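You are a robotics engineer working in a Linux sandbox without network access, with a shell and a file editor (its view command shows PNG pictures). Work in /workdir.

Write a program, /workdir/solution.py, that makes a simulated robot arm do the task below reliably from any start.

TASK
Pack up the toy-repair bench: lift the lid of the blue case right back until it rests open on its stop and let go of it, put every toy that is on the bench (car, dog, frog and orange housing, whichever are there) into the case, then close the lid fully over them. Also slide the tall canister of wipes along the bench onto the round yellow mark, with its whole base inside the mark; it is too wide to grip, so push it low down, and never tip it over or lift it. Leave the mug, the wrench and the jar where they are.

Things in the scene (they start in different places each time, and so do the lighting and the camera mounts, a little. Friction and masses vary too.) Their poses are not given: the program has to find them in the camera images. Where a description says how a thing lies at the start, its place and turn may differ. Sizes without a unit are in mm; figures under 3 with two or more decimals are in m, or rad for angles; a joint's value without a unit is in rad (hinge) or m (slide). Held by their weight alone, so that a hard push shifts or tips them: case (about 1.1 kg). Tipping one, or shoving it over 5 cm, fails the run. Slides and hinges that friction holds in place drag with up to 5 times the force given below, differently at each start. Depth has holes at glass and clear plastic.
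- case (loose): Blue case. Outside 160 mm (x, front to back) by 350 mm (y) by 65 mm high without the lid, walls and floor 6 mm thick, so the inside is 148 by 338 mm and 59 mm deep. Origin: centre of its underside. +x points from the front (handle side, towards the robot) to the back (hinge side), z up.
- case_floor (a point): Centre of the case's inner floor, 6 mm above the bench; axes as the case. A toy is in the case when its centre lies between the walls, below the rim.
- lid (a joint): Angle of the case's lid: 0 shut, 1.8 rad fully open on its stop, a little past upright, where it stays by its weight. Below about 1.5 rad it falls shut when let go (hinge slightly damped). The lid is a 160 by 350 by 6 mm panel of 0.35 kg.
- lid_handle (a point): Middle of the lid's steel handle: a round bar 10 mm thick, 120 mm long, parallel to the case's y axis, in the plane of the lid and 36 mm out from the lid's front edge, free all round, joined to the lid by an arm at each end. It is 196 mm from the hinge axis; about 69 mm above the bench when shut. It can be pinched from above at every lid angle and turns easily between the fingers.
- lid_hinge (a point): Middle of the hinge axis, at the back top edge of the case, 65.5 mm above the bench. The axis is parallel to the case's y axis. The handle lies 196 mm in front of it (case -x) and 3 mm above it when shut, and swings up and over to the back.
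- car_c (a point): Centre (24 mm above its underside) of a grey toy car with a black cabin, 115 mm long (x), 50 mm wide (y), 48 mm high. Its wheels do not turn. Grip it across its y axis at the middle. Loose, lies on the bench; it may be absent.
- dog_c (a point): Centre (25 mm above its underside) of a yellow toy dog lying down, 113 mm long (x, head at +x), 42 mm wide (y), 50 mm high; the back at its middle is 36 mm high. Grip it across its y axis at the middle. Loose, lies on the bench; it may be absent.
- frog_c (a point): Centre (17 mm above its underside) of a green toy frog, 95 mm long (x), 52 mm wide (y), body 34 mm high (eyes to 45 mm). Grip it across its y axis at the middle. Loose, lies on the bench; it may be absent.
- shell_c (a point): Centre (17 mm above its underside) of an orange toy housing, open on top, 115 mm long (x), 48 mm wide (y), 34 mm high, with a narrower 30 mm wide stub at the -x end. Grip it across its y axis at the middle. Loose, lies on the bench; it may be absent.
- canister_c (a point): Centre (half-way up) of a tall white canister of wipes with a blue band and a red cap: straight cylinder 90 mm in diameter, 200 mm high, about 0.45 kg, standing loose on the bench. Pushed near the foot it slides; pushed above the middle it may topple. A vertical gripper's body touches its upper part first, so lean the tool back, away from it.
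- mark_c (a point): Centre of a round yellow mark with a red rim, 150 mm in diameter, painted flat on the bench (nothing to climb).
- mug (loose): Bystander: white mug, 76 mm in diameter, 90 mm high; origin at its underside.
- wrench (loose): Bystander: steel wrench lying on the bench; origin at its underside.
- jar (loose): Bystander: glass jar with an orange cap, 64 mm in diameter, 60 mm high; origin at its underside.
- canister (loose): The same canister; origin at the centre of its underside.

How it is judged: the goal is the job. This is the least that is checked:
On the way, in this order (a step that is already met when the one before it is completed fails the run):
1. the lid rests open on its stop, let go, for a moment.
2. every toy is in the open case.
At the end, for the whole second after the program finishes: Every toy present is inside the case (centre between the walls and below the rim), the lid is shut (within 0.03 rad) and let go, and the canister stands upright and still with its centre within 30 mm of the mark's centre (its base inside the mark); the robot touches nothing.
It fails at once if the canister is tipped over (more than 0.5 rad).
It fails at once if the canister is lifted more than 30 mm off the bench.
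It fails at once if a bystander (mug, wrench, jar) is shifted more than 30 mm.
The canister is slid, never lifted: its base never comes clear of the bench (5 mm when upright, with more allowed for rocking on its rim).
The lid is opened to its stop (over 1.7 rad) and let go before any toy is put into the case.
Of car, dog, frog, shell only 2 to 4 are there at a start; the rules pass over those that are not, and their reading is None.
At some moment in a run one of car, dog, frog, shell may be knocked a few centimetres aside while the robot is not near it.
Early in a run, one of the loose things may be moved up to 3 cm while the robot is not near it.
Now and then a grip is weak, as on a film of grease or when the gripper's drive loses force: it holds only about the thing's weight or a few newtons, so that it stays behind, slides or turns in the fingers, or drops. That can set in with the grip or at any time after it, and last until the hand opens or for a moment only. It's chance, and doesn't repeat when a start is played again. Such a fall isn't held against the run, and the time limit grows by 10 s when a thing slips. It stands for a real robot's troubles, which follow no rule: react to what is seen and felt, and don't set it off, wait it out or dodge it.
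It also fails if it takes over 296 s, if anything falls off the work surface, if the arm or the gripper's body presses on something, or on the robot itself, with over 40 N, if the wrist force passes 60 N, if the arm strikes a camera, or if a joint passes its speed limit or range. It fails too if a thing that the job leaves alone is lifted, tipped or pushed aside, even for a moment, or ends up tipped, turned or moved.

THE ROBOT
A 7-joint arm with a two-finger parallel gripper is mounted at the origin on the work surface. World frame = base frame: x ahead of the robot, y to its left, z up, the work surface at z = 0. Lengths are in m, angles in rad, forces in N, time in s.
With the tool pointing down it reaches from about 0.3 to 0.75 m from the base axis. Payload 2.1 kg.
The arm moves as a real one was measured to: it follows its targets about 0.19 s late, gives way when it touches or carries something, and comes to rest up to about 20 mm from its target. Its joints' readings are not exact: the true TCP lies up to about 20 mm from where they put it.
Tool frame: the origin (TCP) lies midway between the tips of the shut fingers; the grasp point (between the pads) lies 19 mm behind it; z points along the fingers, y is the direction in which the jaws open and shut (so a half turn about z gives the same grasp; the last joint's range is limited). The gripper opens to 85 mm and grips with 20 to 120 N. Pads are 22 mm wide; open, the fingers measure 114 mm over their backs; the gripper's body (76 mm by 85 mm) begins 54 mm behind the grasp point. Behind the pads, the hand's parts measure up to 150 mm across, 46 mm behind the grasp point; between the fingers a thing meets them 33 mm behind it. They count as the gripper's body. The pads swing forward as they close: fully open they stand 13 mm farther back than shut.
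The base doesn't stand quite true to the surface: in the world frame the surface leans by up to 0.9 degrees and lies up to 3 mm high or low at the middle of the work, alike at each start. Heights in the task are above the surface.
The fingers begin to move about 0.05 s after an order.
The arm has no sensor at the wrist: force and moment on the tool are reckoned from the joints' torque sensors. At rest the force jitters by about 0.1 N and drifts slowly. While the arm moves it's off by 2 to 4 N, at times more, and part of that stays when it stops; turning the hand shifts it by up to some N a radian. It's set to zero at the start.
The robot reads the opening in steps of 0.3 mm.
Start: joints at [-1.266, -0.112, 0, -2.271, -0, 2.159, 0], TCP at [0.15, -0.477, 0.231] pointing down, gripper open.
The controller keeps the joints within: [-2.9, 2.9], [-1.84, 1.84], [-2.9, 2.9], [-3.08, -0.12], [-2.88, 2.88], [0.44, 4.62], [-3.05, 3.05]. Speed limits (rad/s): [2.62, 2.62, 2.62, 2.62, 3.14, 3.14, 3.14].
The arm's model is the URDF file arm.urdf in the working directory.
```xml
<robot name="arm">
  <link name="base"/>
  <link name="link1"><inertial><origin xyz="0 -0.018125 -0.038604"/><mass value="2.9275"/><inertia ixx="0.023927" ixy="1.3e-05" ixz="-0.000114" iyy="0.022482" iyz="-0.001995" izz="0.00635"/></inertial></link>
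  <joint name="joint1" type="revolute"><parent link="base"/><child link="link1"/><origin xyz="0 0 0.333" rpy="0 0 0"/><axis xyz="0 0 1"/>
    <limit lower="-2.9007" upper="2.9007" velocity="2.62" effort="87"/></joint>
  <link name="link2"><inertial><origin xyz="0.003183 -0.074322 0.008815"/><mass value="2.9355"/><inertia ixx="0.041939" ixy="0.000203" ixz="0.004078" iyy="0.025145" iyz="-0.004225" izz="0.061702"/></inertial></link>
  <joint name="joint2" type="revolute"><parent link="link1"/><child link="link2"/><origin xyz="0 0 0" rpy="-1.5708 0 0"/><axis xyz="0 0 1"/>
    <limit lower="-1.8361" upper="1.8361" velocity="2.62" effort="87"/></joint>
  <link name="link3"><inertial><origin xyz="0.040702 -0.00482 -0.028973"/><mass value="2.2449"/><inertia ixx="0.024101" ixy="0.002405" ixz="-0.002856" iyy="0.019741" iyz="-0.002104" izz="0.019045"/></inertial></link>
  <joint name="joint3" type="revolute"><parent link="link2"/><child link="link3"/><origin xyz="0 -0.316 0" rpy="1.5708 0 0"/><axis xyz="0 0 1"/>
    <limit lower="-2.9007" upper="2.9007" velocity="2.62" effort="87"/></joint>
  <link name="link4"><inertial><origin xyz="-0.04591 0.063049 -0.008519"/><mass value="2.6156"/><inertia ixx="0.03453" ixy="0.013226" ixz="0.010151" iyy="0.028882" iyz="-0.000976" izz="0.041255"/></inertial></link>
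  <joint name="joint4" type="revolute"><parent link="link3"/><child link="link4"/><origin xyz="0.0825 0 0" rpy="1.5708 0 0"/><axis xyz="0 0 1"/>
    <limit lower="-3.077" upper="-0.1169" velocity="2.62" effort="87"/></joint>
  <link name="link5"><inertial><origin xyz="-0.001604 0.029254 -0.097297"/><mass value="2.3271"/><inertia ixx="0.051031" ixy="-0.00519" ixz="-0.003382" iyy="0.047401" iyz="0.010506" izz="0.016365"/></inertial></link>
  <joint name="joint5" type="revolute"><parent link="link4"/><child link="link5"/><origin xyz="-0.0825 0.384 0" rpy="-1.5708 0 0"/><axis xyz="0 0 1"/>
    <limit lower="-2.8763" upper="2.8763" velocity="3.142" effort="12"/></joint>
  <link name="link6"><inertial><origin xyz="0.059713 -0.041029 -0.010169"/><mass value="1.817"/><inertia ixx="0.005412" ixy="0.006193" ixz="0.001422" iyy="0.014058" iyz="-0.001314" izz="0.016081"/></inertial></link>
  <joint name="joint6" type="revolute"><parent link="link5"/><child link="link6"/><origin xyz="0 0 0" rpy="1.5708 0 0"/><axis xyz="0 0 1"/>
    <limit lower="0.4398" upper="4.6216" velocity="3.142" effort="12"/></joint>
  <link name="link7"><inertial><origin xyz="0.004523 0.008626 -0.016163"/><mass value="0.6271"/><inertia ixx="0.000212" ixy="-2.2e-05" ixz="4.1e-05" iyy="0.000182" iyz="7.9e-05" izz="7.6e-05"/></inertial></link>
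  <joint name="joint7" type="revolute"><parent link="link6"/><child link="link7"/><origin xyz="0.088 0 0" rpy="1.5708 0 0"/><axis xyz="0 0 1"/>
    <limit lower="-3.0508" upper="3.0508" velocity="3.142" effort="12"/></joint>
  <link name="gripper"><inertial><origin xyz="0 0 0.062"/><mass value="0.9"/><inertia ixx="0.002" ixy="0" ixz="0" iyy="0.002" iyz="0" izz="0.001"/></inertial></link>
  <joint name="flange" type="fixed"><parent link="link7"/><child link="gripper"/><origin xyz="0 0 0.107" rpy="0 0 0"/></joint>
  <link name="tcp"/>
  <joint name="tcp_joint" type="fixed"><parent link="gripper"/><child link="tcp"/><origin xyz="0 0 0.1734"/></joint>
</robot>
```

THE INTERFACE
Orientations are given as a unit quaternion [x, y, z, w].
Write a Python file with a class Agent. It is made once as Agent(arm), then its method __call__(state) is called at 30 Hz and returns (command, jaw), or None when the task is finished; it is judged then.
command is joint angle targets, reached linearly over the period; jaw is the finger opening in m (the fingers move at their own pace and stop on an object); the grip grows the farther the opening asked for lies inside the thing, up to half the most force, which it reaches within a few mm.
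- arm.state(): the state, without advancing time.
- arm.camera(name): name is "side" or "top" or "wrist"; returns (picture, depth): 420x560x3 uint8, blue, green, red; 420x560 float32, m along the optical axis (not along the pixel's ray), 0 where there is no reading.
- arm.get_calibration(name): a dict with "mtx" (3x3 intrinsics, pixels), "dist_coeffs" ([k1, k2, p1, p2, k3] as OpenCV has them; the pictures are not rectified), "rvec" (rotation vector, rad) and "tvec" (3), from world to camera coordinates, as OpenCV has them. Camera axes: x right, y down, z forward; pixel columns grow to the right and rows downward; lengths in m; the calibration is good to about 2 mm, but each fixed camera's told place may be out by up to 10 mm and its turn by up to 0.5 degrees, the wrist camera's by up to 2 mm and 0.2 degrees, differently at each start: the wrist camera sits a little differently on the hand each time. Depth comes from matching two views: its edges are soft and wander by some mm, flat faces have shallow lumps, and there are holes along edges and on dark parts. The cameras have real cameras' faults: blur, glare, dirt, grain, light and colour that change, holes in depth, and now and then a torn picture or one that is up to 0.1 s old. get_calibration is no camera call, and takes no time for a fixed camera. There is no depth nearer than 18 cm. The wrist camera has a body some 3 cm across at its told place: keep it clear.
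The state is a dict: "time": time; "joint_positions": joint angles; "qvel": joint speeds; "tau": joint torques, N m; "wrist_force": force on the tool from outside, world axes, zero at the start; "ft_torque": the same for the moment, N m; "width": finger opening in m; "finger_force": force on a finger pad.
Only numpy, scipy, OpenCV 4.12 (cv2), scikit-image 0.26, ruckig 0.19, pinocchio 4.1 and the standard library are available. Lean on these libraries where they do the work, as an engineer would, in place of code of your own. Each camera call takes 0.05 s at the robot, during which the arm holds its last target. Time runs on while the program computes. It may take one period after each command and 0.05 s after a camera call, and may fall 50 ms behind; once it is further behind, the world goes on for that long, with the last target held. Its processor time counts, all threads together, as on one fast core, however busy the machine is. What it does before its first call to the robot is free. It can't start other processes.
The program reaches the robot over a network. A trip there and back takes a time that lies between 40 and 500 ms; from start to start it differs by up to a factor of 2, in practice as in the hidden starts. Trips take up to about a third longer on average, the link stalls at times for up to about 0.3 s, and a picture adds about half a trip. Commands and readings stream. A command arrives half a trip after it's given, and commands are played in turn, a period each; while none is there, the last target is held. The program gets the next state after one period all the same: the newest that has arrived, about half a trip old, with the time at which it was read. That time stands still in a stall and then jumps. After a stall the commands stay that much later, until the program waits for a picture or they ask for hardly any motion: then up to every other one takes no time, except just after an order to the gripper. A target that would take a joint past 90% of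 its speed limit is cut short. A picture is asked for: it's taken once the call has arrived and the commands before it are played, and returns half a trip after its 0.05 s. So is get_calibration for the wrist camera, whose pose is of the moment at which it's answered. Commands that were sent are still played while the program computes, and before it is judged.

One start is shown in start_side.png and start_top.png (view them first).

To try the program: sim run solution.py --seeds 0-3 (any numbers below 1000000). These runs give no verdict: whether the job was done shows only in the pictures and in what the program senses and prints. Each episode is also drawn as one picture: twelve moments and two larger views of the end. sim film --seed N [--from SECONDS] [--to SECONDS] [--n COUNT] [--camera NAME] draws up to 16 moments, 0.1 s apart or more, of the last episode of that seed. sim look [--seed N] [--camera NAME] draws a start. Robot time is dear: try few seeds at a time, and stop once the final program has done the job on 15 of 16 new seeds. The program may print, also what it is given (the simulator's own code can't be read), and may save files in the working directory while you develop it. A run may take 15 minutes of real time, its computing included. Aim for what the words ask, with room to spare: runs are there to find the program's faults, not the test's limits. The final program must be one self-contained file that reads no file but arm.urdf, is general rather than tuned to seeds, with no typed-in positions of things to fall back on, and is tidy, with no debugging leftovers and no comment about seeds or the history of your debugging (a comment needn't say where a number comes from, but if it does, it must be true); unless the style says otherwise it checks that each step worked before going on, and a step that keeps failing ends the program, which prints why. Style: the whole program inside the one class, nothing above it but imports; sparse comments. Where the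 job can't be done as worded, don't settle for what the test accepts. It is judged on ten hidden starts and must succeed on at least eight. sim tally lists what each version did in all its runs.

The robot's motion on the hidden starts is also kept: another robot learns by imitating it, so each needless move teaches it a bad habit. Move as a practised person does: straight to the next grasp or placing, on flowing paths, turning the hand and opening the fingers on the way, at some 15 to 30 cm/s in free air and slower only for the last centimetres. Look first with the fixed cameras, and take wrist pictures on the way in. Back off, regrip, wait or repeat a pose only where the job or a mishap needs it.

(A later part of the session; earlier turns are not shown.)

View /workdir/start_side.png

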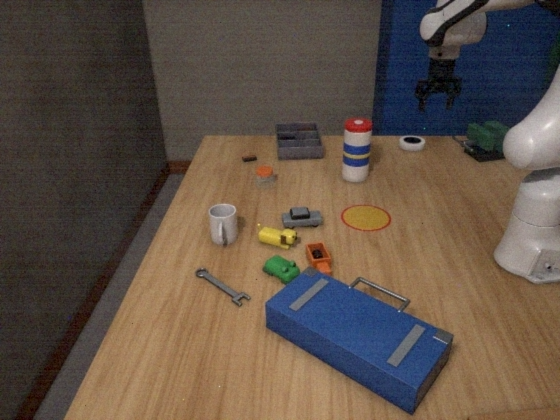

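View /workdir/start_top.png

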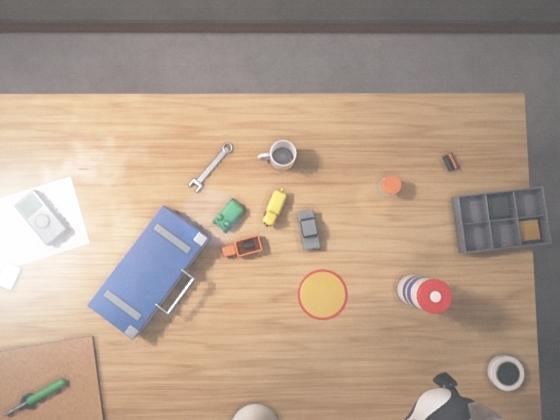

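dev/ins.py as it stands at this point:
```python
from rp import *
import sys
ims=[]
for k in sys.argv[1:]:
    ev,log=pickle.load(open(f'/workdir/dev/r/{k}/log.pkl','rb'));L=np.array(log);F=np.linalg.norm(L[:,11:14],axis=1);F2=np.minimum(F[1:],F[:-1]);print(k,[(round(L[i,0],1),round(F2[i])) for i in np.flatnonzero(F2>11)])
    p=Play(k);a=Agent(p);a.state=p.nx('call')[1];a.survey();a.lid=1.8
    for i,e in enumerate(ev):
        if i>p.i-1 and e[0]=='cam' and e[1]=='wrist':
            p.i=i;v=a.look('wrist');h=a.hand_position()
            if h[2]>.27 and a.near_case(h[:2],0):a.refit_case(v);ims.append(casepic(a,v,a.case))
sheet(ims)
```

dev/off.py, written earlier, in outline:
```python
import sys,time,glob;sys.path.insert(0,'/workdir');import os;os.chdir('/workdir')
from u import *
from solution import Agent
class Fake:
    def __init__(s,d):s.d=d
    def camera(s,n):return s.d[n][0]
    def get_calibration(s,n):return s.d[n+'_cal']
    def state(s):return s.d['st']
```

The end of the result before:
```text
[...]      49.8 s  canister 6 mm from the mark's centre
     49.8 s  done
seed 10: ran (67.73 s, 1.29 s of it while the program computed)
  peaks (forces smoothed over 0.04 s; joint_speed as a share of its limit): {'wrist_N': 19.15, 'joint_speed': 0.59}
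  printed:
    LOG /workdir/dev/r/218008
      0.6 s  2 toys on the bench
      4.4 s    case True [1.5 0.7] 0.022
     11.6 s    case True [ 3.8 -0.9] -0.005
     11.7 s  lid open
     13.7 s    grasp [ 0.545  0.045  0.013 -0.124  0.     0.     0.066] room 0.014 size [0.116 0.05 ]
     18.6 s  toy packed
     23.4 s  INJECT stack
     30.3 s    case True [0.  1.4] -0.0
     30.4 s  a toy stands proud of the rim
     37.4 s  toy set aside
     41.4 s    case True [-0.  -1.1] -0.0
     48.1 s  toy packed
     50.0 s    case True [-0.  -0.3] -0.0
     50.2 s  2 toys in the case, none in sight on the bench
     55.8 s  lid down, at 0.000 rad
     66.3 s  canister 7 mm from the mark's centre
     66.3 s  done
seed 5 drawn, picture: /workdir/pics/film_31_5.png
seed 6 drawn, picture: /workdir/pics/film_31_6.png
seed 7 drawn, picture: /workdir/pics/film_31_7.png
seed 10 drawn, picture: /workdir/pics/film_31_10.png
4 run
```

```bash
cd /workdir/dev; python3 ins.py 476212 537795 218008; cd ..; sim film --seed 6 --from 15 --to 31 --n 16
```

View /workdir/m.png

View /workdir/pics/part_3_6.png

```text
476212 []
  0.6 s  3 toys on the bench
537795 []
  0.6 s  2 toys on the bench
218008 []
  0.6 s  2 toys on the bench
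picture: /workdir/pics/part_3_6.png
```

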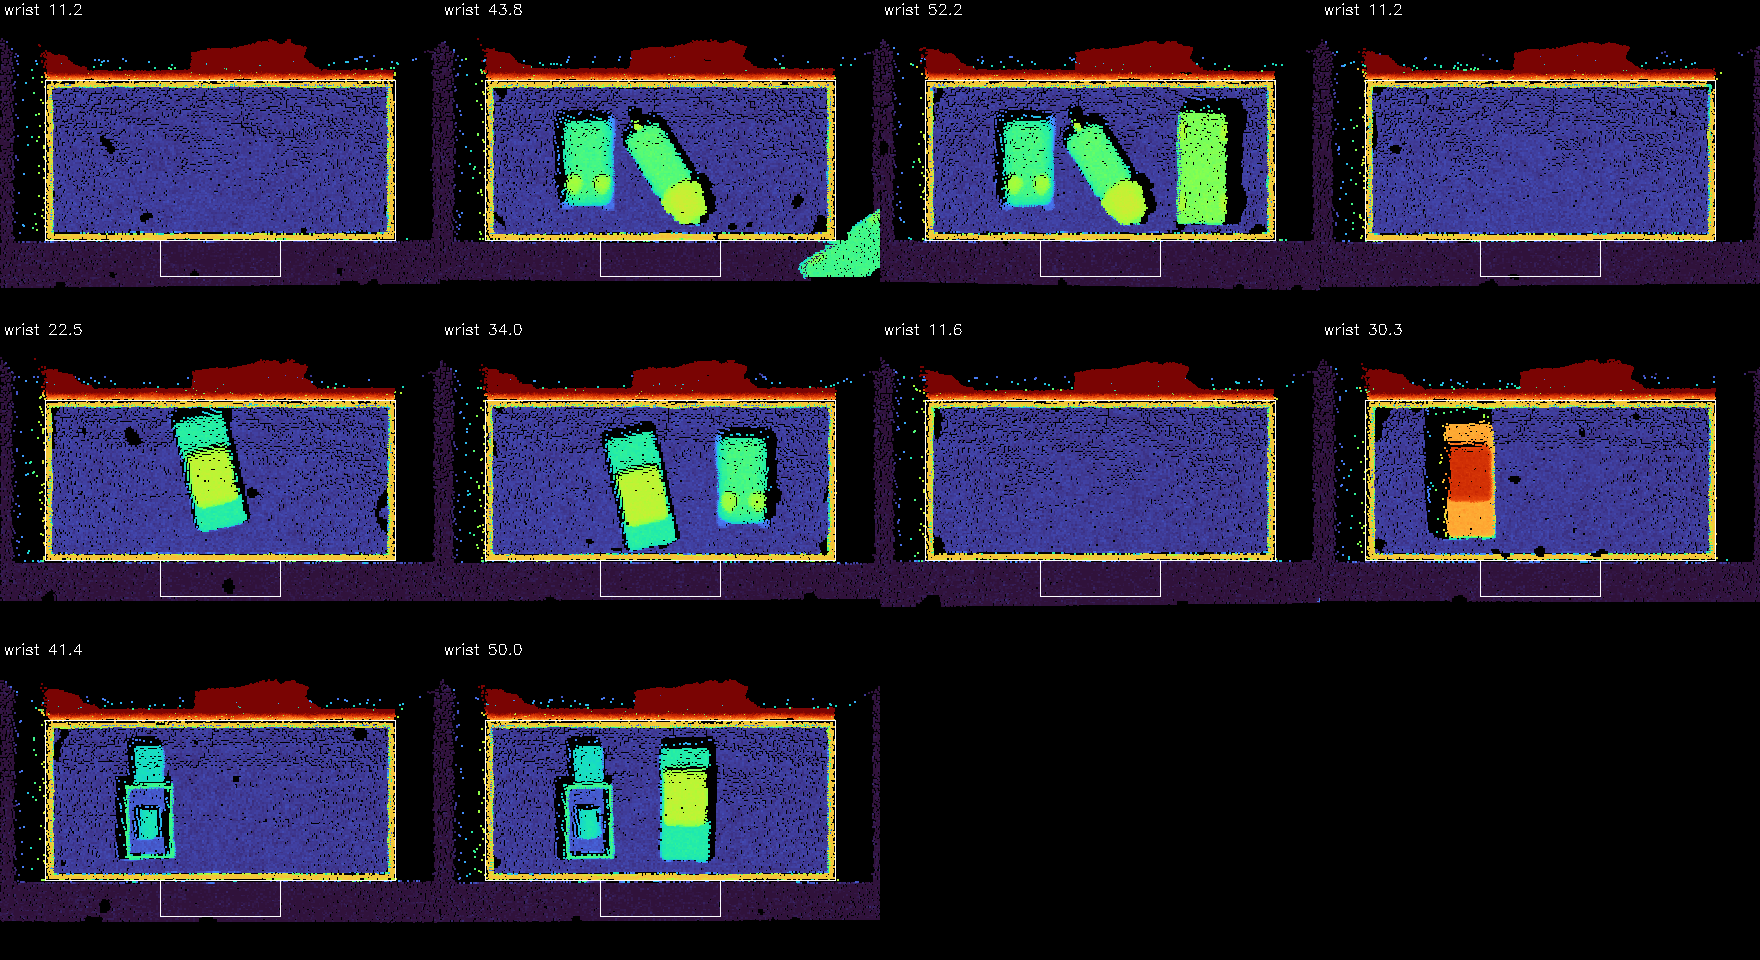

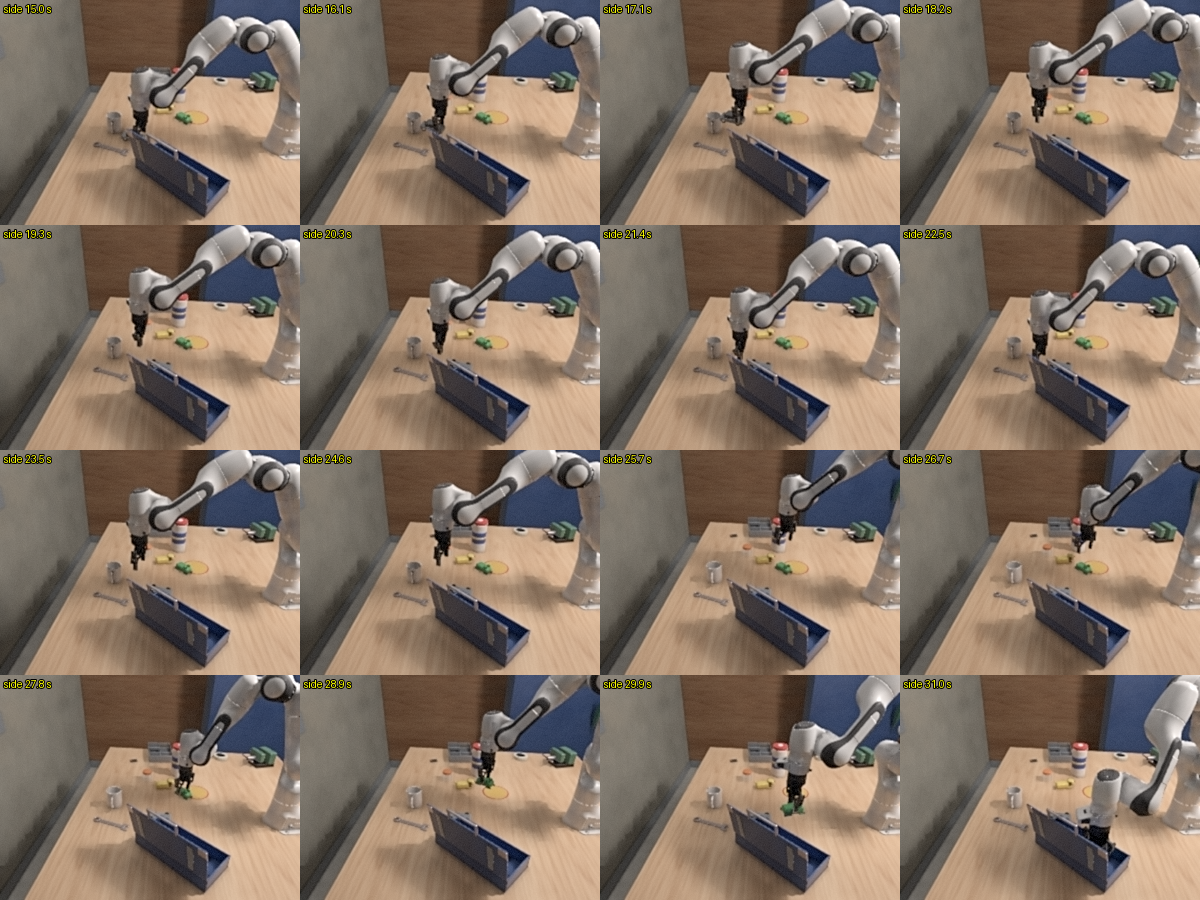

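```bash
cd /workdir; cat > dev/inj3.py <<'E'
Dev=Agent
class Agent(Dev):
    PLANS={'755688':['end'],'218008':['corner'],'537795':['lean']}
    todo=None;f=None
    def slide_canister(s): yield s.command()
    def close_lid(s):
        yield s.command(); return True
    def pick(s,toy):
        if s.todo is None: s.todo=list(s.PLANS[s.rec.dir[-6:]])
        s.f=s.todo.pop(0) if s.todo else None
        if s.f=='end':
            s.say('INJECT end')
            y=s.near_angle(2*toy.pose[2],-1.5)/2; t=np.r_[toy.pose[:2],y]
            g=s.toy_pose(t,.02,.08,0,-.75); h=g+[0,0,.1,0,0,0,0]
            yield from s.follow(np.vstack([np.linspace(s.pose,h,12),np.linspace(h,g,6)]),np.full(18,.15)); yield from s.grip(.01)
            h=s.pose+[0,0,.12,0,0,0,0];k=s.toy_pose(t,.14,.01,0,.82);d=k-[0,0,.095,0,0,0,0]
            yield from s.follow(np.vstack([np.linspace(s.pose,h,6),np.linspace(h,k,16)]),np.full(22,.2))
            yield from s.follow(np.linspace(k,d,6),np.full(6,.04)); yield from s.release(.085)
            b=s.pose+np.r_[-.06*s.unit(y),.07,0,0,0,0];u=s.toy_pose(t,.22,.085,0,0)
            yield from s.follow(np.vstack([np.linspace(s.pose,b,6),np.linspace(b,u,12)]),np.full(18,.15)); yield from s.recover(.085); return None
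        s.say(f'  pick {toy.pose.round(3)} {toy.size.round(3)} {toy.base:.3f}')
        return (yield from Dev.pick(s,toy))
    def put_in_case(s,load,others):
        if s.f in('corner','lean'):
            s.say('INJECT '+s.f)
            t=np.r_[s.from_frame([-.052,-.147],s.case),s.case[2]-.78] if s.f=='corner' else np.r_[s.from_frame([-.066,0],s.case),s.case[2]+.1]
            yield from s.carry(load,t,.066); yield from s.recover(.075)
        else: yield from Dev.put_in_case(s,load,others)
E
cat solution.py dev/tail.py dev/inj3.py > dev/x.py; sim run dev/x.py --seeds 5,7,10 | grep -v " reg "; cd dev;  python3 ins.py 755688 537795 218008
```

View /workdir/m.png

```text
seed 5: ran (60.34 s, 0.94 s of it while the program computed)
  peaks (forces smoothed over 0.04 s; joint_speed as a share of its limit): {'wrist_N': 18.85, 'joint_speed': 0.59}
  printed:
    LOG /workdir/dev/r/755688
      0.4 s  2 toys on the bench
      4.0 s    case True [-0.2 -2.5] -0.002
     10.7 s    case True [1.5 1.3] 0.006
     10.8 s  lid open
     12.9 s  INJECT end
     26.0 s    pick [ 0.605 -0.144  3.095] [0.119 0.051] 0.000
     31.6 s  toy packed
     33.5 s    case True [ 0.1 -0.2] 0.001
     33.6 s  a toy is missing
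     38.1 s    pick [ 0.484 -0.061  0.221] [0.053 0.043] 0.050
     44.3 s  toy set aside
     49.2 s    case True [0.  0.3] -0.001
     51.6 s    pick [ 0.388 -0.104  0.838] [0.094 0.045] 0.000
     56.9 s  toy packed
     58.7 s    case True [-0.1  0.3] 0.001
     58.9 s  2 toys in the case, none in sight on the bench
     59.0 s  done
seed 7: ran (35.57 s, 0.63 s of it while the program computed)
  peaks (forces smoothed over 0.04 s; joint_speed as a share of its limit): {'wrist_N': 12.2, 'joint_speed': 0.59}
  printed:
    LOG /workdir/dev/r/537795
      0.6 s  2 toys on the bench
      4.3 s    case True [ 4.5 -6.7] 0.018
     11.2 s    case True [ 4.4 -0.1] -0.004
     11.4 s  lid open
     14.1 s    pick [ 0.474 -0.149  2.613] [0.117 0.052] 0.000
     16.0 s  INJECT lean
     22.4 s    case True [-0.1 -0.2] 0.001
     25.9 s    pick [ 0.614 -0.342  2.857] [0.09  0.054] 0.000
     31.9 s  toy packed
     33.9 s    case True [-0.2  0.2] 0.001
     34.0 s  2 toys in the case, none in sight on the bench
     34.2 s  done
seed 10: ran (51.19 s, 0.98 s of it while the program computed)
  peaks (forces smoothed over 0.04 s; joint_speed as a share of its limit): {'wrist_N': 12.02, 'joint_speed': 0.59}
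  printed:
    LOG /workdir/dev/r/218008
      0.6 s  2 toys on the bench
      4.3 s    case True [ 1.8 -1.1] 0.009
     11.5 s    case True [3.6 1. ] 0.005
     11.7 s  lid open
     13.7 s    pick [0.554 0.044 3.018] [0.117 0.049] 0.000
     13.7 s    grasp [ 0.534  0.047  0.013 -0.124  0.     0.     0.077] room 0.013 size [0.117 0.049]
     15.5 s  INJECT corner
     21.1 s    case True [ 0.  -0.1] -0.001
     21.3 s  a toy stands proud of the rim
     22.8 s    pick [0.578 0.158 0.024] [0.114 0.05 ] 0.055
     28.3 s  toy set aside
     32.4 s    case True [0.1 1.1] -0.001
     34.5 s    pick [0.489 0.05  0.817] [0.117 0.048] 0.000
     39.5 s  toy packed
     42.4 s    pick [ 0.523 -0.085  0.395] [0.118 0.05 ] 0.000
     47.5 s  toy packed
     49.5 s    case True [-0.  -0.6] 0.001
     49.7 s  2 toys in the case, none in sight on the bench
     49.8 s  done
seed 5 drawn, picture: /workdir/pics/film_34_5.png
seed 7 drawn, picture: /workdir/pics/film_34_7.png
seed 10 drawn, picture: /workdir/pics/film_34_10.png
3 run
755688 [(np.float64(42.5), 12), (np.float64(42.5), 14), (np.float64(42.6), 15), (np.float64(42.6), 16), (np.float64(42.6), 18), (np.float64(42.7), 20), (np.float64(42.7), 11)]
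  0.4 s  2 toys on the bench
537795 []
  0.6 s  2 toys on the bench
218008 []
  0.6 s  2 toys on the bench
```

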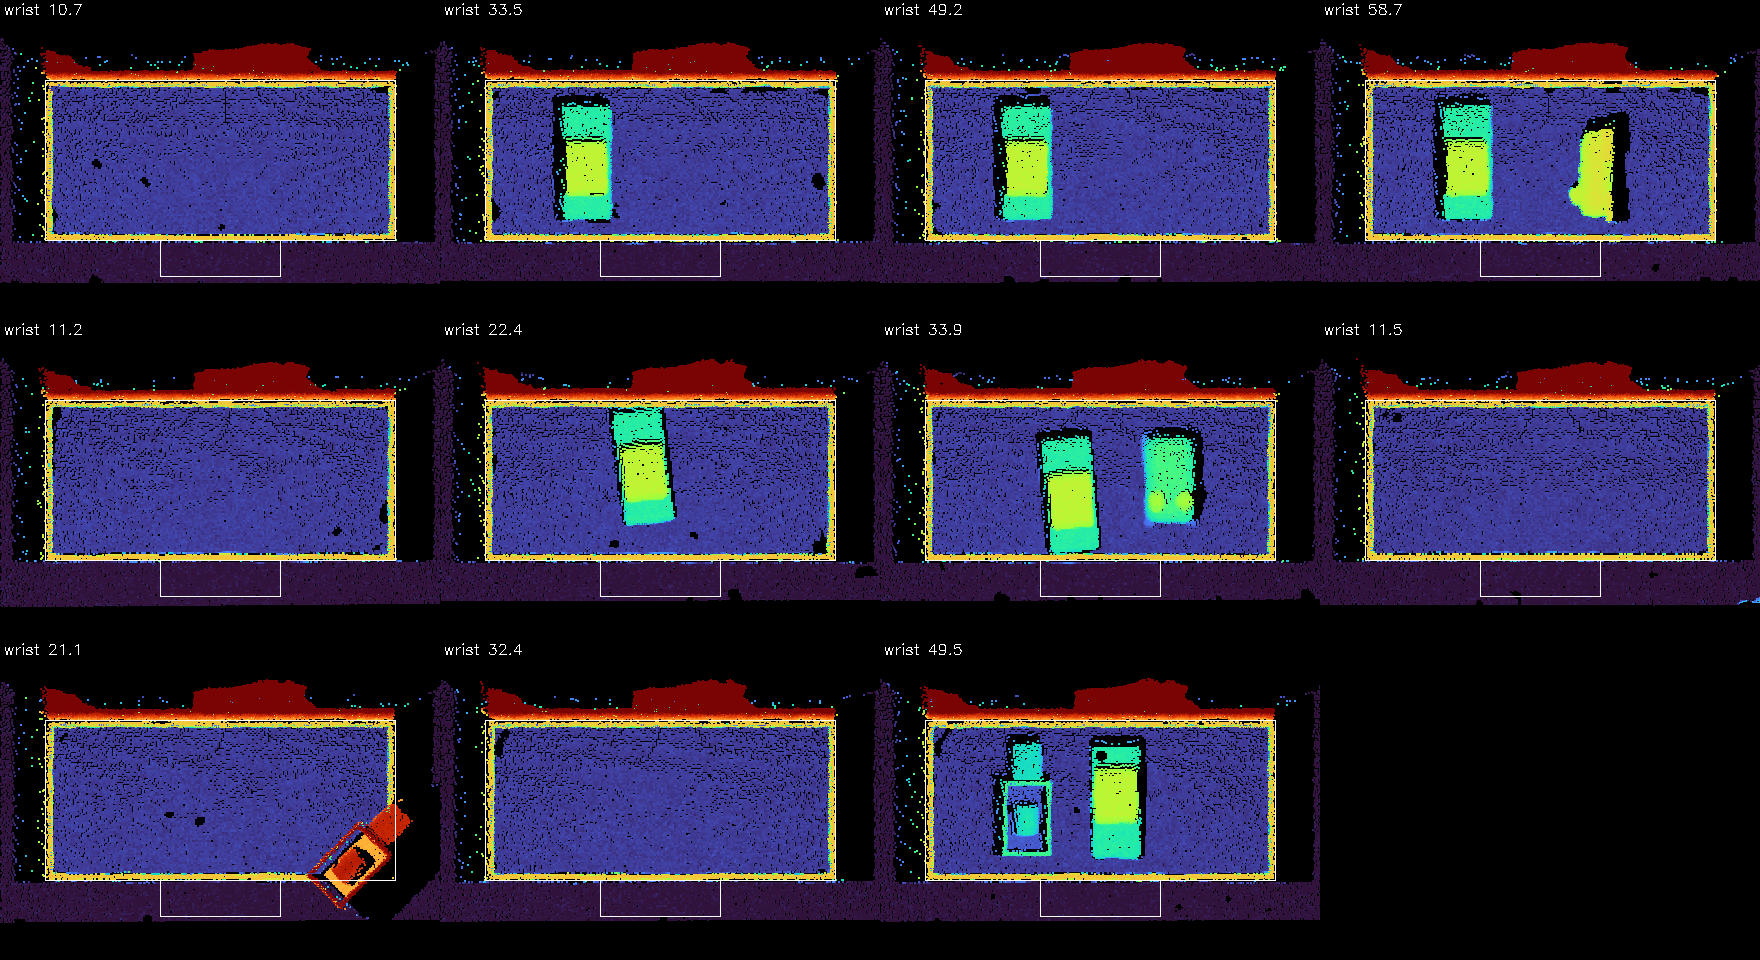

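```bash
cd /workdir/dev; cat > mc.py <<'E'
from off import *
import copy
from types import SimpleNamespace as NS
rng=np.random.default_rng(int(sys.argv[1]))
d=pickle.load(open('dev/d/cap5.pkl','rb'))
class K(Agent):
    def say(s,t):pass
    def follow(s,path,speeds,abort=None):
        pts=s.obstacles(path[::4],reach=.3,canister=s.chk)
        for p in path[1:]:
            q=s.inverse(p,s.q);s.jump=max(s.jump,abs(q-s.q).max());s.q=q;s.Q.append(q)
        s.last=path
        s.pose=path[-1].copy();return True
        yield
    def hold(s,t):return iter(())
    def move_jaw(s,j,m,f):s.pose[6]=j;return iter(())
a0=K(Fake(d));a0.state=d['st'];a0.survey()
for t in a0.loose_toys():a0.map[a0.footprint(t,.015)]=0
a0.map[a0.disc(a0.canister,.09)|a0.disc(a0.bystanders['jar'],.05)]=0;a0.case=a0.case;a0.map[cv2.dilate(a0.case_zone().astype('u1'),np.ones((7,7)))>0]=0
m0=a0.map.copy();q0=a0.q.copy();p0=a0.pose.copy();a=a0
a.look=lambda n:None;a.update_map=lambda v:None;a.find_canister=lambda *x:None;a.find_mark=lambda v:None;a.empty=lambda:False
bad=0;Qs=[];rooms=[]
for i in range(150):
    a.map=m0.copy();a.q=q0;a.pose=p0.copy();a.Q=Qs;a.jump=0;a.chk=True;a.lid=0
    c=a.canister=rng.uniform([.31,-.48],[.59,-.26]);mk=rng.uniform([.35,-.27],[.43,-.18]);a.mark=NS(centre=mk)
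    a.case=rng.uniform([.44,.13,.7],[.6,.38,1.1]);a.bystanders['jar']=rng.uniform([.66,-.44],[.74,-.35])
    if np.hypot(*(c-mk))<.03 or np.hypot(*(c-a.bystanders['jar']))<.1:continue
    st='lid'
    try:
        h=a.handle_pose(0,.085);h[2]=.19;list(a.travel(h));list(a.swing_lid(0,1.75));a.lid=1.8;list(a.travel(a.lookout(),leave=a.pose[2]+.03));list(a.swing_lid(1.78,0));a.lid=0
        st='push';trace=[]
        f=a.follow
        def spy(p,*x):trace.append((p,a.canister.copy()));return f(p,*x)
        a.follow=spy
        try:list(a.push())
        finally:del a.follow
        way=trace[1][0][:-13];a.canister=c;pts=a.obstacles(way[::5]);r=min(a.room(p,pts) for p in way[:-9]);rooms.append(r)
        if r<.008 or a.jump>.45:print('tight',c,mk,r,a.jump)
    except a.Stuck as e:bad+=1;print(st,e,c,mk,a.bystanders['jar'],a.case)
Qs=np.array(Qs);print(bad,Qs.min(0),Qs.max(0),np.percentile(rooms,[0,10,50]))
E
OMP_NUM_THREADS=1 python3 mc.py 0
```

```text
push there is no clear way to push the canister [ 0.5839 -0.3502] [ 0.3756 -0.2531] [ 0.7082 -0.3534] [0.5476 0.1788 0.9311]
push there is no clear way to push the canister [ 0.5883 -0.3081] [ 0.3888 -0.232 ] [ 0.7231 -0.3681] [0.5804 0.1517 0.9834]
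push a pose is out of the arm's reach [ 0.5107 -0.3379] [ 0.3989 -0.2634] [ 0.7394 -0.3569] [0.4794 0.2736 0.8577]
push there is no clear way to push the canister [ 0.5874 -0.4218] [ 0.4165 -0.2544] [ 0.7384 -0.3883] [0.5338 0.3696 0.9866]
push a pose is out of the arm's reach [ 0.4939 -0.3288] [ 0.3969 -0.2596] [ 0.6937 -0.4059] [0.5471 0.1316 0.7731]
push a pose is out of the arm's reach [ 0.5735 -0.3589] [ 0.4237 -0.2397] [ 0.6739 -0.4052] [0.5623 0.3209 0.9205]
6 [-1.4005 -0.5726  0.0068 -2.7991 -1.0937  0.7953 -1.4211] [ 0.7126  1.3796  0.0068 -0.3775  1.2954  2.7318  1.5411] [0.0266 0.0347 0.035 ]
```

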